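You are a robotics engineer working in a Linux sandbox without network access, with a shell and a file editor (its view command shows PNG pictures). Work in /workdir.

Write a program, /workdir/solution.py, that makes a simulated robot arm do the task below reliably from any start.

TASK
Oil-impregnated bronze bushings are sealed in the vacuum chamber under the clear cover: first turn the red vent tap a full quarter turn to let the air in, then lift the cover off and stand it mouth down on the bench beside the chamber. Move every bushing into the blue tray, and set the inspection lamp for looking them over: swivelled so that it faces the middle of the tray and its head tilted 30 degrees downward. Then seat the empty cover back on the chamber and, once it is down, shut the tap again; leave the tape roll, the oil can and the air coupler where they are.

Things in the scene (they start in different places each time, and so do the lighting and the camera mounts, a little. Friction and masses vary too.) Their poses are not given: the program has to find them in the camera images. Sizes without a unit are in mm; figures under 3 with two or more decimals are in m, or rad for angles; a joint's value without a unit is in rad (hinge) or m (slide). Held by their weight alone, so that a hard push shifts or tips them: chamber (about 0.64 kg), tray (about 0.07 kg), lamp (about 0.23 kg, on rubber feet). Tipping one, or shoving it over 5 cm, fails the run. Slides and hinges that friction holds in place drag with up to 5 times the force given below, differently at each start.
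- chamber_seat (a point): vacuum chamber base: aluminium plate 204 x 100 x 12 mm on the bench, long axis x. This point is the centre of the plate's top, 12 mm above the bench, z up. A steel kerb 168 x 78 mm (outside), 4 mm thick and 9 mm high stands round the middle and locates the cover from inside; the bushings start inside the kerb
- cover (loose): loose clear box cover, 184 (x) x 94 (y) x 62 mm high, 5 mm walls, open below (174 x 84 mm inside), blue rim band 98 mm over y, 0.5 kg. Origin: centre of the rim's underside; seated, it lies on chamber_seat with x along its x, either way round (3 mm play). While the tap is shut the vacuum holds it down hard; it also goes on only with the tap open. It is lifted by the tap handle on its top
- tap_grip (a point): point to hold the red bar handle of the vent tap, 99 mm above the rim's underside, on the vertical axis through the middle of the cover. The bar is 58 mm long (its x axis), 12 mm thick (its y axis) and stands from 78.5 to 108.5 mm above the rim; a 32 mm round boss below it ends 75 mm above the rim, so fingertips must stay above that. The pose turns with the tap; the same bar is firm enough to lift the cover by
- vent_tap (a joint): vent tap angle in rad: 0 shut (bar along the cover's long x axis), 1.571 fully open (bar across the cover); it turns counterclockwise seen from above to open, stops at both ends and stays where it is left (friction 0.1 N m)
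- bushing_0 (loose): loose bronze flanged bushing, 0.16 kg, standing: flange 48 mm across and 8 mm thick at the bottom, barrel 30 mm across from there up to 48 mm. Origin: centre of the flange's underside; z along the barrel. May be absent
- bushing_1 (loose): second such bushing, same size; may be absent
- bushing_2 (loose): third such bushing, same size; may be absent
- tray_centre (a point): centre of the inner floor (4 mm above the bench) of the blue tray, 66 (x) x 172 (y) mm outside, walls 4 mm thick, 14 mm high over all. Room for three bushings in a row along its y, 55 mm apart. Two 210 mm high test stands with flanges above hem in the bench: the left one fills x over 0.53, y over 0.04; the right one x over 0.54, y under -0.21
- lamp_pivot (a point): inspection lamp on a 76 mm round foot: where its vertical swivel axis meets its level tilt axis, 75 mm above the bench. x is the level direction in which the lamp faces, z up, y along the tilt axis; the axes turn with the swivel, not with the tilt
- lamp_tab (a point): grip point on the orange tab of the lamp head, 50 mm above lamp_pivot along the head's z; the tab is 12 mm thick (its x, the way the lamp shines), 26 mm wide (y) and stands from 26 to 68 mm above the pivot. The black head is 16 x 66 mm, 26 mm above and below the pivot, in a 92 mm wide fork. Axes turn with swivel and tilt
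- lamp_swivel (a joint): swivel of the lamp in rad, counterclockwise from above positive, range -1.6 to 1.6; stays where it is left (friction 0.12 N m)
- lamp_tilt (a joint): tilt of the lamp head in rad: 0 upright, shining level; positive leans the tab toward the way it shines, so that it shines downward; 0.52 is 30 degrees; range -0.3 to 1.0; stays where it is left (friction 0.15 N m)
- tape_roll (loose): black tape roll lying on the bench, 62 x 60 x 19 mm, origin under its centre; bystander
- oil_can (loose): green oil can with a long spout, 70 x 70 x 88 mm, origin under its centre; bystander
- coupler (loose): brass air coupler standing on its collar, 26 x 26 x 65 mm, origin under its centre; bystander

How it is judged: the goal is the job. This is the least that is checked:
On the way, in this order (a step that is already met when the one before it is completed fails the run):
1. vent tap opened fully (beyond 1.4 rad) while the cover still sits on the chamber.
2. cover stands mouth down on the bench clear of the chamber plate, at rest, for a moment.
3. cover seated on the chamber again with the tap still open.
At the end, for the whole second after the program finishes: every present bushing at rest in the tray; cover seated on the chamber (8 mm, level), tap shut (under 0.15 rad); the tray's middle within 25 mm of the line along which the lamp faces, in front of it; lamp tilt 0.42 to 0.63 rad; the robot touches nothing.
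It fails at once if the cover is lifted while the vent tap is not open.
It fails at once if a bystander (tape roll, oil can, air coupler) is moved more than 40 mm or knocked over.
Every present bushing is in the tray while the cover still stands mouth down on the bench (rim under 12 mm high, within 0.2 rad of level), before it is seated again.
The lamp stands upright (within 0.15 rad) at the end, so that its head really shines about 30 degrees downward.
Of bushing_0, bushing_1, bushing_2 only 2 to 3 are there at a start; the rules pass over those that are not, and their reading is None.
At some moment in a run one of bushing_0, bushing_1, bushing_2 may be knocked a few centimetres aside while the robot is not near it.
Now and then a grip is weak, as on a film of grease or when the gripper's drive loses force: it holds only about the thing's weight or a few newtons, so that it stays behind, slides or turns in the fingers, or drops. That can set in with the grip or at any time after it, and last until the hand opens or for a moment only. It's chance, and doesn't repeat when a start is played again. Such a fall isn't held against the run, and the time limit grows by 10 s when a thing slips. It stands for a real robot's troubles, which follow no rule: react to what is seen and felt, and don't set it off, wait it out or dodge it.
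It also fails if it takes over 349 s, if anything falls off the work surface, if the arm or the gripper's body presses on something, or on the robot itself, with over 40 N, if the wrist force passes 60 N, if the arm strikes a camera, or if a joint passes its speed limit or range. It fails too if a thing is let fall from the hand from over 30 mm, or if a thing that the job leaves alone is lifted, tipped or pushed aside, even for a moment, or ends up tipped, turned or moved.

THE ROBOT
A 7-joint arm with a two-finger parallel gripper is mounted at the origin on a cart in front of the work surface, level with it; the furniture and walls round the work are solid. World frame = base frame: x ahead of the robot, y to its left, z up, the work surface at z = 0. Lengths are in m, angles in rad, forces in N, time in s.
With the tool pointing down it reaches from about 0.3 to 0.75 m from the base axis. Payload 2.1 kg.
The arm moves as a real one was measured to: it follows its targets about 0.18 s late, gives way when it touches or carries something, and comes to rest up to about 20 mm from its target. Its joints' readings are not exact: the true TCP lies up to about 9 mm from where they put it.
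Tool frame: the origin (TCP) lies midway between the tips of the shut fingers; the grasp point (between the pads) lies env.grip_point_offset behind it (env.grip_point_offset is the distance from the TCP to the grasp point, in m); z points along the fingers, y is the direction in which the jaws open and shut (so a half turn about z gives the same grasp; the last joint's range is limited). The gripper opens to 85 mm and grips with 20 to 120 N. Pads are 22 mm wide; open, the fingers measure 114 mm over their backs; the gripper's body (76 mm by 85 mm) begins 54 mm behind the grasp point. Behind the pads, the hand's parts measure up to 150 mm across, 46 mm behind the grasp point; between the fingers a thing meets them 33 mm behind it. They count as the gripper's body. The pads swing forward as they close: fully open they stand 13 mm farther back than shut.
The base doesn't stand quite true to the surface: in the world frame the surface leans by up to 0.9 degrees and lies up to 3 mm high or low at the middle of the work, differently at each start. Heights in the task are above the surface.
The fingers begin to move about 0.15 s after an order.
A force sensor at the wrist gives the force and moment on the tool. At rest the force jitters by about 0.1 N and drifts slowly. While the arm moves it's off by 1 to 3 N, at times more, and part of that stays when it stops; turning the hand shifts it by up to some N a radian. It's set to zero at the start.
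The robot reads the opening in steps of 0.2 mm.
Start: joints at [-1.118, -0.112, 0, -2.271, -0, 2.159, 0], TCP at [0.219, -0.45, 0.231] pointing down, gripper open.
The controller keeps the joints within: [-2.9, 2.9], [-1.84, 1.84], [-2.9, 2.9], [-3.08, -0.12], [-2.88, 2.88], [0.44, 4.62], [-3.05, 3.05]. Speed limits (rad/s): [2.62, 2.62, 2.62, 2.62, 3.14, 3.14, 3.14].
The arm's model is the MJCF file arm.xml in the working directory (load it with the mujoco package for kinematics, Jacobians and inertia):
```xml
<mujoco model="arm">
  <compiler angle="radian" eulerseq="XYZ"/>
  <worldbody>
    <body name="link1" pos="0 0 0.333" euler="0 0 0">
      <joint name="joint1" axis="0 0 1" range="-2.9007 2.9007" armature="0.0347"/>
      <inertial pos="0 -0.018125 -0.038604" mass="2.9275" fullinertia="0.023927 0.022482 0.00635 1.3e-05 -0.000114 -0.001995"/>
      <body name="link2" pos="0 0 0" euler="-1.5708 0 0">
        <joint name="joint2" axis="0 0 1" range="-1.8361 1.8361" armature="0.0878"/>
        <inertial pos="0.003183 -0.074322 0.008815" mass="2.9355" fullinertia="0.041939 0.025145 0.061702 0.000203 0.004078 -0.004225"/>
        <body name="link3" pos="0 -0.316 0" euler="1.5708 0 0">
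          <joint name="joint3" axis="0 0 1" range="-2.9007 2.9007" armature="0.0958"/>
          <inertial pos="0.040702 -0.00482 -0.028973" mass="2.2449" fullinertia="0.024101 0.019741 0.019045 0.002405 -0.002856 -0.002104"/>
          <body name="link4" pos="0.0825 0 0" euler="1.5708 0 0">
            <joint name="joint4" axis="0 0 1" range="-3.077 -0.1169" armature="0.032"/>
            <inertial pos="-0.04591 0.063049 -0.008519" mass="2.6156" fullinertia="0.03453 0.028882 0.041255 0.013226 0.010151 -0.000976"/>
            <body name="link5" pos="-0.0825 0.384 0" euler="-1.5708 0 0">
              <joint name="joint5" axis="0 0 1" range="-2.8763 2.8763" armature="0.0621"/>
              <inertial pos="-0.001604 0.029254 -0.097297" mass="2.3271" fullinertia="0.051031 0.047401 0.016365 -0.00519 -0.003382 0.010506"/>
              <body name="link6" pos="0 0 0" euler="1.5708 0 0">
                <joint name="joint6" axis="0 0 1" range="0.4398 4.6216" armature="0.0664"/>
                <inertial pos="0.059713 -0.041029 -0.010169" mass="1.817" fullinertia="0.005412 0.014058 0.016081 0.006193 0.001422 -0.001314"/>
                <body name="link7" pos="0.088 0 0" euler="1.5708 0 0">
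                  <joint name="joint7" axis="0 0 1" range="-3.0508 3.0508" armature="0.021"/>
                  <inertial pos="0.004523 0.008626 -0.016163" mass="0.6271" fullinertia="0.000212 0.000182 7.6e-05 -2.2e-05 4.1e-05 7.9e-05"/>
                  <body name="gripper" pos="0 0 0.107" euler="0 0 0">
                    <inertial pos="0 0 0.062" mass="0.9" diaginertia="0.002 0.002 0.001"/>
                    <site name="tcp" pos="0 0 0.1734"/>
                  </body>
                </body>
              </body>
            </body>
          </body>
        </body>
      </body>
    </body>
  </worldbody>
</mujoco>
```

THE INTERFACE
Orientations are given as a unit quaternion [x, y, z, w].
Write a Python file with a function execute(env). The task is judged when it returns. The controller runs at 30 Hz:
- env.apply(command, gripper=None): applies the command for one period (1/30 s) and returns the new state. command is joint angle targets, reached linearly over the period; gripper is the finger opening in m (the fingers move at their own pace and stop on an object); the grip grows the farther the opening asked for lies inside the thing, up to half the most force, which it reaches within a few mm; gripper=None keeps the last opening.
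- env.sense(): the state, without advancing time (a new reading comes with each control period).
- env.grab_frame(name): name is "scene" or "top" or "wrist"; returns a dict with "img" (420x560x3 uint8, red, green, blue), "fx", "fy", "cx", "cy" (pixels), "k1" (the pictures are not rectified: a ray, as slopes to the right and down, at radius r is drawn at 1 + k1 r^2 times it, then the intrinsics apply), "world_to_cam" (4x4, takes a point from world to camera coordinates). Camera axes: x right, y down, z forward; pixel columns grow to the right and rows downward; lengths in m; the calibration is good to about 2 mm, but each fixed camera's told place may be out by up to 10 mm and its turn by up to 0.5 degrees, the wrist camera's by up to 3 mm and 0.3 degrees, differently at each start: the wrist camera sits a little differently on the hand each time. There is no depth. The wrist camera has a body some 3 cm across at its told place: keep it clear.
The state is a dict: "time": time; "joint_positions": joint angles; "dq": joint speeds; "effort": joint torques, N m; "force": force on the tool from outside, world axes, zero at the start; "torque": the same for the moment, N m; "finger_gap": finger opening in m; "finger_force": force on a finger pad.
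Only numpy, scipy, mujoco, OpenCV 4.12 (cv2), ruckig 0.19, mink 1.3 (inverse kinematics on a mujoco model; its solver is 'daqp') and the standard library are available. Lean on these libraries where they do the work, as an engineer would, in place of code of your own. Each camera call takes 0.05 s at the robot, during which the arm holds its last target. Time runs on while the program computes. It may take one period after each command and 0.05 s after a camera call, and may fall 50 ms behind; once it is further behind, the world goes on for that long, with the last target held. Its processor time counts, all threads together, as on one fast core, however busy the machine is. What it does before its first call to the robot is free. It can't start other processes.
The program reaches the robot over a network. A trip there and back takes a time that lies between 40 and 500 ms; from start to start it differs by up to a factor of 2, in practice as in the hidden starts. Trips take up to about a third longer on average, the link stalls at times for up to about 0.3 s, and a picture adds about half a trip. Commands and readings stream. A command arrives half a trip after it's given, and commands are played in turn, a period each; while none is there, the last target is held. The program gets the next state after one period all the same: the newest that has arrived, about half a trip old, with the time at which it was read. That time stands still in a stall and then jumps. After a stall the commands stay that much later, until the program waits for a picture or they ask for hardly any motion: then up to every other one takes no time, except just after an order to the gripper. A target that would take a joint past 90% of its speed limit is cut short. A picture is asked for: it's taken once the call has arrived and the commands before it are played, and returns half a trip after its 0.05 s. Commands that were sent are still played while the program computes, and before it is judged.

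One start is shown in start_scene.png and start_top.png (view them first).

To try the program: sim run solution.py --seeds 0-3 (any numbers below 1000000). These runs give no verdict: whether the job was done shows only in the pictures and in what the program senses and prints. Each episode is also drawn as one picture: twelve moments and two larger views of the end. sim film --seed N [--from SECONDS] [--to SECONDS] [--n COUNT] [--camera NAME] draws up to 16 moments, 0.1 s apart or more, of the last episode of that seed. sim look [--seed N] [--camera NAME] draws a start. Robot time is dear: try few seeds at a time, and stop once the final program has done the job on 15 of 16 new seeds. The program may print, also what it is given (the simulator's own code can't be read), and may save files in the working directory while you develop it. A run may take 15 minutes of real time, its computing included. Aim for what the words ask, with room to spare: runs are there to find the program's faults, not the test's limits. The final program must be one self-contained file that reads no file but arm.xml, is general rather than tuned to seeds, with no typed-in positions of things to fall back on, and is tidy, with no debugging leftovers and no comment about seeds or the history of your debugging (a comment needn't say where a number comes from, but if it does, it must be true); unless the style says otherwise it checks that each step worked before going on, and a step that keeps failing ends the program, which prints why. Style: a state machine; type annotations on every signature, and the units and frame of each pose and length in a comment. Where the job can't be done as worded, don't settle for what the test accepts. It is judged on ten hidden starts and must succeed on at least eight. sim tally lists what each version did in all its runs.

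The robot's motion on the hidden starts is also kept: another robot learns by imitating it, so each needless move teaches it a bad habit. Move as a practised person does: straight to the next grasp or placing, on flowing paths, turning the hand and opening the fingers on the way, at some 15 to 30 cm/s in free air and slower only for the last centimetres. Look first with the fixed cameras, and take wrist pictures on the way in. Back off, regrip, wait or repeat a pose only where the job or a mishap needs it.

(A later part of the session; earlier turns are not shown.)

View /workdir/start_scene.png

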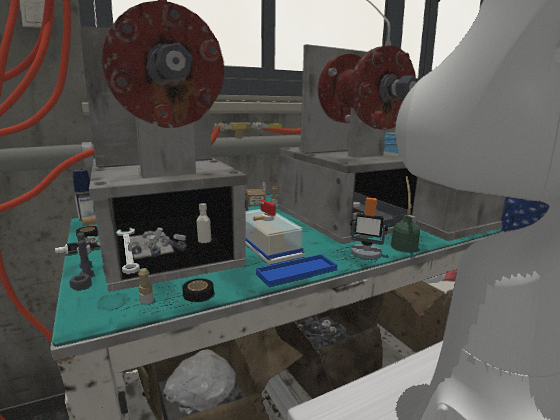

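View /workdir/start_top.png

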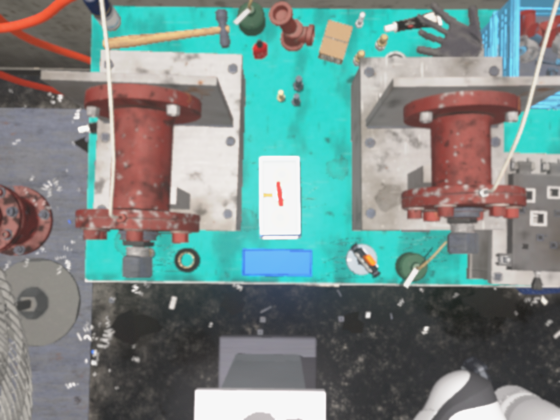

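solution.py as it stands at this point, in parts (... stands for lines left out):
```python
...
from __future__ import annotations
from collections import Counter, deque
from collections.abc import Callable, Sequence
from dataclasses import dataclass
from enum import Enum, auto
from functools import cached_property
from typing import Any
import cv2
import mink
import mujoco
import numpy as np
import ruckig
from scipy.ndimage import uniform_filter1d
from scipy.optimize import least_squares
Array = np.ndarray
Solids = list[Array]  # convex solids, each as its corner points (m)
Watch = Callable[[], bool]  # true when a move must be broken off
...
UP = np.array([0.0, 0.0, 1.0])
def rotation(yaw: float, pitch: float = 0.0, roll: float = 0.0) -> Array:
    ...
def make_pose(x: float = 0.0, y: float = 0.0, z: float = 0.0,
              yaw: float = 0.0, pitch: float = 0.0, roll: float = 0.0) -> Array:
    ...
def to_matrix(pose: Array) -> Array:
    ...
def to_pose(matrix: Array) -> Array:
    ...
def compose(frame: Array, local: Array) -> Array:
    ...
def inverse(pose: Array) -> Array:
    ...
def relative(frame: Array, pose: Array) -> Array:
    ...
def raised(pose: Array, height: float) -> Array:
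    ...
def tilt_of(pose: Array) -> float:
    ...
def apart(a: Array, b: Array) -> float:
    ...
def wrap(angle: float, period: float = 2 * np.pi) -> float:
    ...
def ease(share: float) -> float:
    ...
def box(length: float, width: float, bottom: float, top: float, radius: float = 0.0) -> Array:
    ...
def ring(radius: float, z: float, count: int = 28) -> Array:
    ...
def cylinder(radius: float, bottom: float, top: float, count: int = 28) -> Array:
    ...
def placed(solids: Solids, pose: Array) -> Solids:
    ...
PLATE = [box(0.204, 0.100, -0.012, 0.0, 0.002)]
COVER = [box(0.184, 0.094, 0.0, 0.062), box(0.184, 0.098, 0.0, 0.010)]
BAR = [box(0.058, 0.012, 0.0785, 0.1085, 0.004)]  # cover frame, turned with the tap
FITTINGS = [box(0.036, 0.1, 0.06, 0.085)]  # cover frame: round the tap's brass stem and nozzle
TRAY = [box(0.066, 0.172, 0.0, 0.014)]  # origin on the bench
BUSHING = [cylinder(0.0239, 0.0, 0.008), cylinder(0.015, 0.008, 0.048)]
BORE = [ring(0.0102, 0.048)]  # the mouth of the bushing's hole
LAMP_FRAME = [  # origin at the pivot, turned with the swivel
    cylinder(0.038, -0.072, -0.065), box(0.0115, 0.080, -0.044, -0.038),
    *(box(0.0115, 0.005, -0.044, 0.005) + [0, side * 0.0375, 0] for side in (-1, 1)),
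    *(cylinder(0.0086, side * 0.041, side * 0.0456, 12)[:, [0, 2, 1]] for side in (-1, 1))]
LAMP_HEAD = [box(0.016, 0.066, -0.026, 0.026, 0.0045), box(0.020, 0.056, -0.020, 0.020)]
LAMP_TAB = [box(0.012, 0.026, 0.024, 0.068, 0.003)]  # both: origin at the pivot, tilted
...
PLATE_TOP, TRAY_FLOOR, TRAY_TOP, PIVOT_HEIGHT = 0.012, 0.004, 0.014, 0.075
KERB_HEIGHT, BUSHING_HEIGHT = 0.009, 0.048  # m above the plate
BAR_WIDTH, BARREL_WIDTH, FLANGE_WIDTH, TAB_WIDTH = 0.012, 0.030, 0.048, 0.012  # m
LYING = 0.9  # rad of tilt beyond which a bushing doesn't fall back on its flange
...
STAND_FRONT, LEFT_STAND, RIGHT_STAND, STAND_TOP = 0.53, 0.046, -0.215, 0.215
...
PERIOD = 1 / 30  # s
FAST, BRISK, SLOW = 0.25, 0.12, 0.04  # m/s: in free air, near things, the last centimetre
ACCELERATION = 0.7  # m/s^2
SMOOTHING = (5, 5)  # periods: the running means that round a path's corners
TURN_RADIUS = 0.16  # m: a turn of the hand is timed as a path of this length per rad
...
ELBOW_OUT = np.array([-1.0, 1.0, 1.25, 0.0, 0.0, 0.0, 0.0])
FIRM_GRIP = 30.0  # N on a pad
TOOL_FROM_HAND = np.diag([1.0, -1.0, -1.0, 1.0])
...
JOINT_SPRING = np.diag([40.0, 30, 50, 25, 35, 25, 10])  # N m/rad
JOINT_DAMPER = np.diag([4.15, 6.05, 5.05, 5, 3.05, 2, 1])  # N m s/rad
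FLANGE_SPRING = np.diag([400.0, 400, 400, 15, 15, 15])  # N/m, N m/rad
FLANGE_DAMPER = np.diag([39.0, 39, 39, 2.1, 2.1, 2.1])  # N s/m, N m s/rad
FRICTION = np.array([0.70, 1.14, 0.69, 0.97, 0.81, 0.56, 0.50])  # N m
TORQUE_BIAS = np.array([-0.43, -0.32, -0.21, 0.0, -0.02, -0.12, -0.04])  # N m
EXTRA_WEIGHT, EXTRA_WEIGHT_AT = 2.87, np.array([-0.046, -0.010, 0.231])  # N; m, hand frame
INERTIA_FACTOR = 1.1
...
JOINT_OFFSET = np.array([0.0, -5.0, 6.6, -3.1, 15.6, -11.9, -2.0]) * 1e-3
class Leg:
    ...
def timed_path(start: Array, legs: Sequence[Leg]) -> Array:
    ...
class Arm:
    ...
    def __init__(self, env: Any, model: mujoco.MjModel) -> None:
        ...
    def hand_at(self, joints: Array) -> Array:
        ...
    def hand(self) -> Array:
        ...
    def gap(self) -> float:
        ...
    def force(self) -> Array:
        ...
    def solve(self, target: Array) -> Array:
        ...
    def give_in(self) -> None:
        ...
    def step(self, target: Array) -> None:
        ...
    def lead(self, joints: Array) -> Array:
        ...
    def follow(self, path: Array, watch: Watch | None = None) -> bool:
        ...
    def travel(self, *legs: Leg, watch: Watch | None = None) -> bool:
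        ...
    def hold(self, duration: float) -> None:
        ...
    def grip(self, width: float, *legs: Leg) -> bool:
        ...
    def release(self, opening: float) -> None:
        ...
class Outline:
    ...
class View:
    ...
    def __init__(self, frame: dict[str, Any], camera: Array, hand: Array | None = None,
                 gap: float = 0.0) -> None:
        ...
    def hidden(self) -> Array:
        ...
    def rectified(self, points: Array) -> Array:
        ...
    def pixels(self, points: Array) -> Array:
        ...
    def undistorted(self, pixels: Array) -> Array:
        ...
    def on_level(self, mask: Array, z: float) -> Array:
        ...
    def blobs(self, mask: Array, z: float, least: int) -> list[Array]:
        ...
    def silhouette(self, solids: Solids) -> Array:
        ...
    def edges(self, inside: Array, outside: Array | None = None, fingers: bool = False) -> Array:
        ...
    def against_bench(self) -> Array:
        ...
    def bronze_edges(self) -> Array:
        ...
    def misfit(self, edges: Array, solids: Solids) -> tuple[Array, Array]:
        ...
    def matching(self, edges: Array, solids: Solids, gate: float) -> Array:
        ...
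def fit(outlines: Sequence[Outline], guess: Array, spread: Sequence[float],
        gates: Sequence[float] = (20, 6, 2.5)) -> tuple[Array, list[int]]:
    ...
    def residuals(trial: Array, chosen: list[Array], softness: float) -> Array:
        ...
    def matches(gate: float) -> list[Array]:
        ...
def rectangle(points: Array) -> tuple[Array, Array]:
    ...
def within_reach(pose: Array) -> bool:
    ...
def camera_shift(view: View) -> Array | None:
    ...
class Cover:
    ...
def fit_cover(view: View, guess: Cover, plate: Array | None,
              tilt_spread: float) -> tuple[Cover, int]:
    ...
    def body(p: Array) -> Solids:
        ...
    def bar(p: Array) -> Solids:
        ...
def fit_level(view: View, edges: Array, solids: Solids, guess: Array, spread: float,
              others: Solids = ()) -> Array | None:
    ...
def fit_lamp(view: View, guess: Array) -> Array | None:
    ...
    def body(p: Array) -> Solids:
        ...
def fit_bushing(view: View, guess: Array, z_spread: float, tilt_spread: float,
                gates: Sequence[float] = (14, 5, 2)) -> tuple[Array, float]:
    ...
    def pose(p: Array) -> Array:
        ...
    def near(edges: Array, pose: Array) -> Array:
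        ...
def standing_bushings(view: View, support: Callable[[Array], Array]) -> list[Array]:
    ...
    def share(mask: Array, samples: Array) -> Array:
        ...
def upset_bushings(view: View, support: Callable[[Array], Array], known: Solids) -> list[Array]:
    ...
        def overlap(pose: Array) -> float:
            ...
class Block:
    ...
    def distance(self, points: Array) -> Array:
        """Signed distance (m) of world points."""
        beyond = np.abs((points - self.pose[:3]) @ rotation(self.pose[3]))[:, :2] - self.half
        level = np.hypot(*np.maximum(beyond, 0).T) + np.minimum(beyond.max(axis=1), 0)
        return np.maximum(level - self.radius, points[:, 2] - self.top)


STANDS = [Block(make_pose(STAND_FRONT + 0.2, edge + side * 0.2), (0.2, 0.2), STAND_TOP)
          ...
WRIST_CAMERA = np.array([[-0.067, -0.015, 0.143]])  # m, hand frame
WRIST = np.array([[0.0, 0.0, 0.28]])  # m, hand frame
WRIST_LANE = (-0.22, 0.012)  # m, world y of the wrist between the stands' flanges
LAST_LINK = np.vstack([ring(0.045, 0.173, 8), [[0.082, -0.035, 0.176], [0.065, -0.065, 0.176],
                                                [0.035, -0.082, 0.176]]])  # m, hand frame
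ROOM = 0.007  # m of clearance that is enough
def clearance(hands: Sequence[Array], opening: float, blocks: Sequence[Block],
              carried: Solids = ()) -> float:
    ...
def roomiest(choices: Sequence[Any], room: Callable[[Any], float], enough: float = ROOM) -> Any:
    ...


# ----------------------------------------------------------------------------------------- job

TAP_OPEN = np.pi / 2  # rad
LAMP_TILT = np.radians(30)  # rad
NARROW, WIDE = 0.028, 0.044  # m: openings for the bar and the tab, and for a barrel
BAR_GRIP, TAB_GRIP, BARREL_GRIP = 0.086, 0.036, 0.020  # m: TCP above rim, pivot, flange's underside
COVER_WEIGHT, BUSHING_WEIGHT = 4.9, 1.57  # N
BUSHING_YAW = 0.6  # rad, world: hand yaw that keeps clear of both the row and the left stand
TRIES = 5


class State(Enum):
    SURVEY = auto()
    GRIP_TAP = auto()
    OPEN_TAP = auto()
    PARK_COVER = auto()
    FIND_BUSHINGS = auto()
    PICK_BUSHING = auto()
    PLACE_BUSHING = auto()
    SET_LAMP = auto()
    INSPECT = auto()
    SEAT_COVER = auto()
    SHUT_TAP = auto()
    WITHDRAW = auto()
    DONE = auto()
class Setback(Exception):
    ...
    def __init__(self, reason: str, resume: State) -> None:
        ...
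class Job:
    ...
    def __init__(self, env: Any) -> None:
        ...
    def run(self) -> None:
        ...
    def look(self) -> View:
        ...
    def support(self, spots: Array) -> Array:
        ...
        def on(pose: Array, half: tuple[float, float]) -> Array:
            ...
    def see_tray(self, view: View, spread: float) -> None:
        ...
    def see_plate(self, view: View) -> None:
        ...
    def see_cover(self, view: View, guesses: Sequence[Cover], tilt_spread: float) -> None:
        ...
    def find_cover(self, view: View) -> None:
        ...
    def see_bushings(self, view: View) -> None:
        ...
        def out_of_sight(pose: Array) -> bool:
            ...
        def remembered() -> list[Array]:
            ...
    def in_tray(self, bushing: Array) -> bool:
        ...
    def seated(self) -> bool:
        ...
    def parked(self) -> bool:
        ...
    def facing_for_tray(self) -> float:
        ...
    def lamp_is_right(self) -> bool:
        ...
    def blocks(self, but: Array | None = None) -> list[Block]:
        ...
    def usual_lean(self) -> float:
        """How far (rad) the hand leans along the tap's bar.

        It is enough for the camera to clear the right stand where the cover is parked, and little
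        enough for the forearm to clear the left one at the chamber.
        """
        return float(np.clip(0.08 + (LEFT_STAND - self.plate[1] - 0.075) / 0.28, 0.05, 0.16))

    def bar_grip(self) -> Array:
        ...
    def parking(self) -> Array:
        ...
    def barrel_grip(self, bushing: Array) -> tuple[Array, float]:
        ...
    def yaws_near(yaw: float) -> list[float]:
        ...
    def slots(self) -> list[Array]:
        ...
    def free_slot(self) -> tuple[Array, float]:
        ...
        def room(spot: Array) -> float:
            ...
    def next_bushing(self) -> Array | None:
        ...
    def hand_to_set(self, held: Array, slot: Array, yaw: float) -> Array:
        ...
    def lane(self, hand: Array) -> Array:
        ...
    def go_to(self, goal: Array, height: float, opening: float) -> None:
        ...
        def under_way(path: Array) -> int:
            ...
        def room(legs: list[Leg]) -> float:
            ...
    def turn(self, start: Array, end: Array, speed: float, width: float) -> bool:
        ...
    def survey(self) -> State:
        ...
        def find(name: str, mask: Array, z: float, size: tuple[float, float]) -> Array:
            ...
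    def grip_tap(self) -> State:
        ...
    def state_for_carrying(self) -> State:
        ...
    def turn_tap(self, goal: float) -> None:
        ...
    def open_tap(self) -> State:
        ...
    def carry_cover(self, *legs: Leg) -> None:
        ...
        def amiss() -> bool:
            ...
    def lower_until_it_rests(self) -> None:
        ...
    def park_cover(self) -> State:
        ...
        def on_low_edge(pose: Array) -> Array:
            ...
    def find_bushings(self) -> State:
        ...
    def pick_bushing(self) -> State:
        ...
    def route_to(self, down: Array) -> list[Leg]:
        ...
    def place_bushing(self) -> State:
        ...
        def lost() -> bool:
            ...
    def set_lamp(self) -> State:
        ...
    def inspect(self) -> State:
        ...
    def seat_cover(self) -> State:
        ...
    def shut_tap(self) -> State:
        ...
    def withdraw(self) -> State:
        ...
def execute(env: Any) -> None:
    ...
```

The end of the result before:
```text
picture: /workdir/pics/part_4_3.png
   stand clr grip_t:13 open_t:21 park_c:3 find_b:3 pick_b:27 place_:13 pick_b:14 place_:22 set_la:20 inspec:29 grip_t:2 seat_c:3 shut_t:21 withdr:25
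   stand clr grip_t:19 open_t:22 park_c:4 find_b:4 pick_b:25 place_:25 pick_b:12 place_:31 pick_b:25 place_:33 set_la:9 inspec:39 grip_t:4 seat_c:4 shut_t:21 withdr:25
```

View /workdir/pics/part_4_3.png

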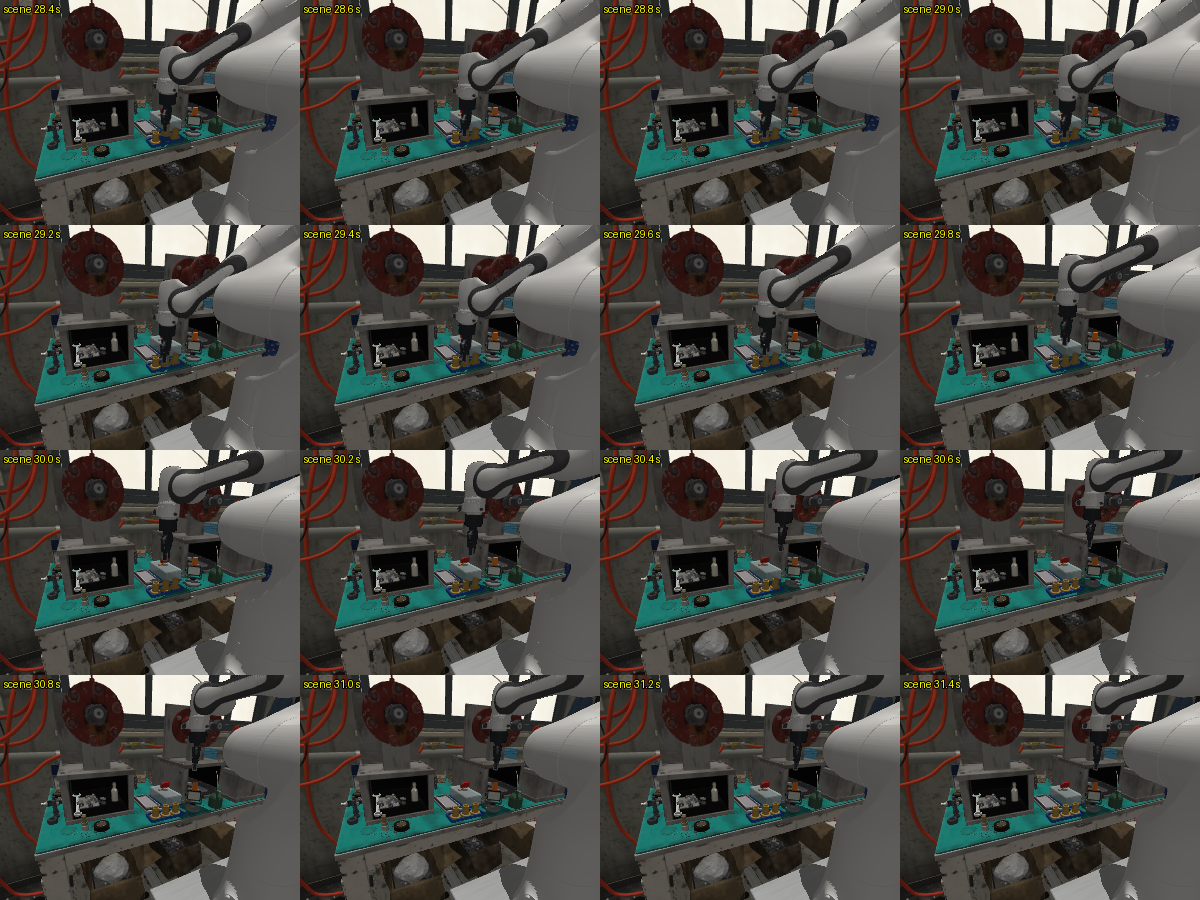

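```bash
cd /workdir; python - <<'E'
s=open('solution.py').read()
def rep(a,b):
    global s
    assert a in s,a; s=s.replace(a,b)
rep('''        beyond = np.abs((points - self.pose[:3]) @ rotation(self.pose[3]))[:, :2] - self.half
        level = np.hypot(*np.maximum(beyond, 0).T) + np.minimum(beyond.max(axis=1), 0)
        return np.maximum(level - self.radius, points[:, 2] - self.top)
''','''        def joined(a: Array, b: Array) -> Array:
            return np.hypot(np.maximum(a, 0), np.maximum(b, 0)) + np.minimum(np.maximum(a, b), 0)

        beyond = np.abs((points - self.pose[:3]) @ rotation(self.pose[3]))[:, :2] - self.half
        return joined(joined(*beyond.T) - self.radius, points[:, 2] - self.top)
''')
rep("np.clip(0.08 + (LEFT_STAND - self.plate[1] - 0.075) / 0.28, 0.05, 0.16)","np.clip(0.09 + (LEFT_STAND - self.plate[1] - 0.075) / 0.25, 0.06, 0.18)")
rep("= 0.086, 0.036","= 0.088, 0.036")
open('solution.py','w').write(s)
E
sim run dev/wrap.py --seeds 1-1;sim run dev/wrap.py --seeds 4-8; cd dev; python rep.py 6
```

```text
seed 1: ran (44.96 s, 0.22 s of it while the program computed)
  peaks (forces smoothed over 0.04 s; joint_speed as a share of its limit): {'wrist_N': 20.97, 'joint_speed': 0.59}
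  printed:
    Done: 2 bushings in the tray, lamp set, chamber shut.
    data/run_1799221157891.pkl shift [-0.0024  0.0022 -0.0011]
seed 1 drawn, picture: /workdir/pics/film_32_1.png
1 run
seed 4: ran (42.32 s, 0.32 s of it while the program computed)
  peaks (forces smoothed over 0.04 s; joint_speed as a share of its limit): {'wrist_N': 22.26, 'joint_speed': 0.62}
  printed:
    Done: 2 bushings in the tray, lamp set, chamber shut.
    data/run_1799221233769.pkl shift [-0.0007  0.0015  0.0027]
seed 5: ran (49.68 s, 0.39 s of it while the program computed)
  peaks (forces smoothed over 0.04 s; joint_speed as a share of its limit): {'wrist_N': 21.6, 'joint_speed': 0.62}
  printed:
    Done: 3 bushings in the tray, lamp set, chamber shut.
    data/run_1799221243027.pkl shift [0.0008 0.001  0.0014]
seed 6: ran (85.1 s, 1.94 s of it while the program computed)
  peaks (forces smoothed over 0.04 s; joint_speed as a share of its limit): {'wrist_N': 21.57, 'joint_speed': 0.6}
  printed:
    38.4 s, INSPECT: a bushing isn't down in the tray
    52.9 s, INSPECT: a bushing isn't down in the tray
    60.9 s, INSPECT: a bushing isn't down in the tray
    Done: 3 bushings in the tray, lamp set, chamber shut.
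    data/run_1799221299147.pkl shift [-0.0012 -0.0004 -0.0043]
seed 7: ran (41.45 s, 0.28 s of it while the program computed)
  peaks (forces smoothed over 0.04 s; joint_speed as a share of its limit): {'wrist_N': 21.36, 'joint_speed': 0.63}
  printed:
    Done: 2 bushings in the tray, lamp set, chamber shut.
    data/run_1799221234181.pkl shift [-0.0011  0.0026 -0.0015]
seed 8: ran (50.33 s, 0.36 s of it while the program computed)
  peaks (forces smoothed over 0.04 s; joint_speed as a share of its limit): {'wrist_N': 22.29, 'joint_speed': 0.56}
  printed:
    Done: 3 bushings in the tray, lamp set, chamber shut.
    data/run_1799221307957.pkl shift [-0.002   0.0014 -0.0011]
seed 4 drawn, picture: /workdir/pics/film_37_4.png
seed 5 drawn, picture: /workdir/pics/film_37_5.png
seed 6 drawn, picture: /workdir/pics/film_37_6.png
seed 7 drawn, picture: /workdir/pics/film_37_7.png
seed 8 drawn, picture: /workdir/pics/film_37_8.png
5 run
1799221157891.pkl grip_t:6/4 open_t:9/3 park_c:8/4 find_b:3/4 pick_b:4/2 place_:28/5 pick_b:3/4 place_:27/6 set_la:22/4 inspec:3/3 grip_t:10/5 seat_c:7/4 shut_t:11/3 withdr:9/2
   track rms [0.6 0.5 0.6 3.3 1.9 2. ] max [1.2 1.4 1.  7.5 5.3 3.4]
   stand clr grip_t:8 open_t:9 park_c:11 find_b:11 pick_b:16 place_:5 pick_b:13 place_:18 set_la:3 inspec:45 grip_t:12 seat_c:12 shut_t:10 withdr:10
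   bush [[-4.7, -35.2, 1.1, 0.01], [-4.7, 41.5, 0.8, 0.01]] cover [ -2.2  -0.4  -1.6 -17.2  24.    3.3] tap 0.002
   lamp aim 0.016 tilt 0.515 moved [-1.9 -5.6  0.8] tray [[0.4563, -0.0218]] [ 0.462  -0.0249] plate [ 0.6361 -0.0311  0.0105  0.0471] [ 0.6364 -0.0306  0.0122  0.0433]
1799221233769.pkl grip_t:4/4 open_t:10/3 park_c:7/4 find_b:2/4 pick_b:18/5 place_:29/3 pick_b:15/3 place_:27/6 set_la:24/4 inspec:4/4 grip_t:2/3 seat_c:7/3 shut_t:10/3 withdr:10/2
   track rms [0.6 1.  0.8 3.4 1.1 2.2] max [1.6 2.2 2.3 7.6 2.7 5.2]
   stand clr grip_t:13 open_t:11 park_c:11 find_b:10 pick_b:13 place_:14 pick_b:15 place_:17 set_la:15 inspec:34 grip_t:14 seat_c:14 shut_t:18 withdr:21
   bush [[-4.2, -34.6, 1.7, 0.01], [-4.5, 43.0, 0.6, 0.01]] cover [ -0.3   0.3  -2.6 -19.1  20.3  -4.7] tap -0.006
   lamp aim 0.061 tilt 0.514 moved [-3.  -1.7  0.1] tray [[0.4568, -0.0765]] [ 0.4637 -0.0801] plate [ 0.6529 -0.0383  0.0142 -0.0378] [ 0.6523 -0.0393  0.0164 -0.038 ]
1799221234181.pkl grip_t:5/4 open_t:10/4 park_c:8/3 find_b:3/3 pick_b:3/2 place_:5/2 pick_b:3/3 place_:4/3 set_la:21/5 inspec:2/3 grip_t:11/6 seat_c:8/4 shut_t:10/2 withdr:8/2
   track rms [0.8 0.8 0.9 3.7 1.3 2.4] max [2.1 1.6 2.5 7.9 3.5 5.1]
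   stand clr grip_t:11 open_t:12 park_c:10 find_b:10 pick_b:7 place_:9 pick_b:17 place_:19 set_la:8 inspec:35 grip_t:10 seat_c:11 shut_t:12 withdr:13
   bush [[0.4, -39.2, 1.5, 0.01], [-4.9, 31.4, 1.1, 0.02]] cover [ 2.6  2.  -1.2 -4.3 -2.4 15.4] tap 0.000
   lamp aim -0.044 tilt 0.527 moved [-0.4  1.9  1.4] tray [[0.4673, -0.0866]] [ 0.4553 -0.0879] plate [ 0.6406 -0.0306  0.0134 -0.0246] [ 0.6392 -0.0312  0.0144 -0.0223]
1799221243027.pkl grip_t:8/4 open_t:11/3 park_c:7/4 find_b:2/2 pick_b:5/2 place_:4/4 pick_b:5/3 place_:4/4 pick_b:6/3 place_:3/5 set_la:22/5 inspec:2/2 grip_t:11/5 seat_c:7/3 shut_t:10/3 withdr:8/2
   track rms [0.8 1.  0.8 4.1 1.5 2.9] max [2.2 2.4 2.2 8.7 3.3 6.5]
   stand clr grip_t:13 open_t:13 park_c:7 find_b:7 pick_b:21 place_:22 pick_b:16 place_:18 pick_b:18 place_:20 set_la:7 inspec:33 grip_t:9 seat_c:9 shut_t:14 withdr:15
   bush [[0.2, 0.5, 1.8, 0.01], [-0.4, -54.6, 1.2, 0.01], [0.8, 54.5, 1.6, 0.01]] cover [ 0.5  2.3 -1.3 -0.8  8.2 16.5] tap -0.001
   lamp aim 0.018 tilt 0.531 moved [-0.8 -0.8  1.9] tray [[0.4654, -0.0839]] [ 0.4661 -0.0832] plate [ 0.6473 -0.0322  0.0113 -0.0241] [ 0.6469 -0.0336  0.0128 -0.0204]
1799221299147.pkl grip_t:7/4 open_t:10/2 park_c:8/3 find_b:2/4 pick_b:5/4 place_:8/4 pick_b:3/4 place_:55/18 pick_b:4/4 place_:8/3 set_la:21/4 inspec:2/3 pick_b:3/3 pick_b:20/7 place_:4/2 set_la:21/4 inspec:2/4 pick_b:3/3 set_la:20/4 inspec:3/4 pick_b:8/3 place_:24/7 set_la:22/7 inspec:3/3 grip_t:5/3 seat_c:6/4 shut_t:10/2 withdr:8/2
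   track rms [0.5 0.8 0.6 3.7 1.6 2.1] max [1.1 2.4 2.2 7.5 5.6 5.2]
   stand clr grip_t:22 open_t:12 park_c:12 find_b:13 pick_b:21 place_:17 pick_b:27 place_:35 pick_b:29 place_:35 set_la:7 inspec:32 pick_b:51 pick_b:13 place_:14 set_la:25 inspec:34 pick_b:51 set_la:33 inspec:33 pick_b:51 place_:58 set_la:32 inspec:33 grip_t:9 seat_c:10 shut_t:18 withdr:24
   bush [[0.9, 2.1, 1.5, 0.01], [-0.3, 53.9, 0.9, 0.01], [1.6, -50.2, 16.5, 2.4]] cover [ -1.7  -0.3  -2.2 -24.   20.9  -1.1] tap 0.001
   lamp aim -0.014 tilt 0.524 moved [ 0.4 -2.  -0.2] tray [[0.4616, -0.0609]] [ 0.465  -0.0602] plate [ 0.6389 -0.0426  0.0158 -0.0108] [ 0.6373 -0.0429  0.0131 -0.0129]
1799221307957.pkl grip_t:4/4 open_t:10/3 park_c:8/4 find_b:2/4 pick_b:17/5 place_:9/4 pick_b:14/5 place_:4/3 pick_b:13/4 place_:3/4 set_la:23/4 inspec:2/4 grip_t:3/3 seat_c:7/4 shut_t:10/4 withdr:8/2
   track rms [0.6 0.8 0.5 5.5 1.  1.7] max [ 1.2  1.3  0.9 16.6  2.4  3.5]
   stand clr grip_t:7 open_t:9 park_c:10 find_b:9 pick_b:19 place_:21 pick_b:16 place_:18 pick_b:8 place_:10 set_la:9 inspec:34 grip_t:12 seat_c:12 shut_t:9 withdr:9
   bush [[-0.1, -54.6, 1.9, 0.01], [0.4, 0.3, 2.0, 0.0], [1.1, 54.1, 2.1, 0.0]] cover [ -1.3   0.   -1.6 -17.6  16.5   0.4] tap 0.002
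   lamp aim 0.017 tilt 0.516 moved [-3.1 -2.4  0. ] tray [[0.4614, -0.0923]] [ 0.4625 -0.0865] plate [ 0.6284 -0.0294  0.0108  0.0272] [ 0.6285 -0.0286  0.0125  0.0407]
```

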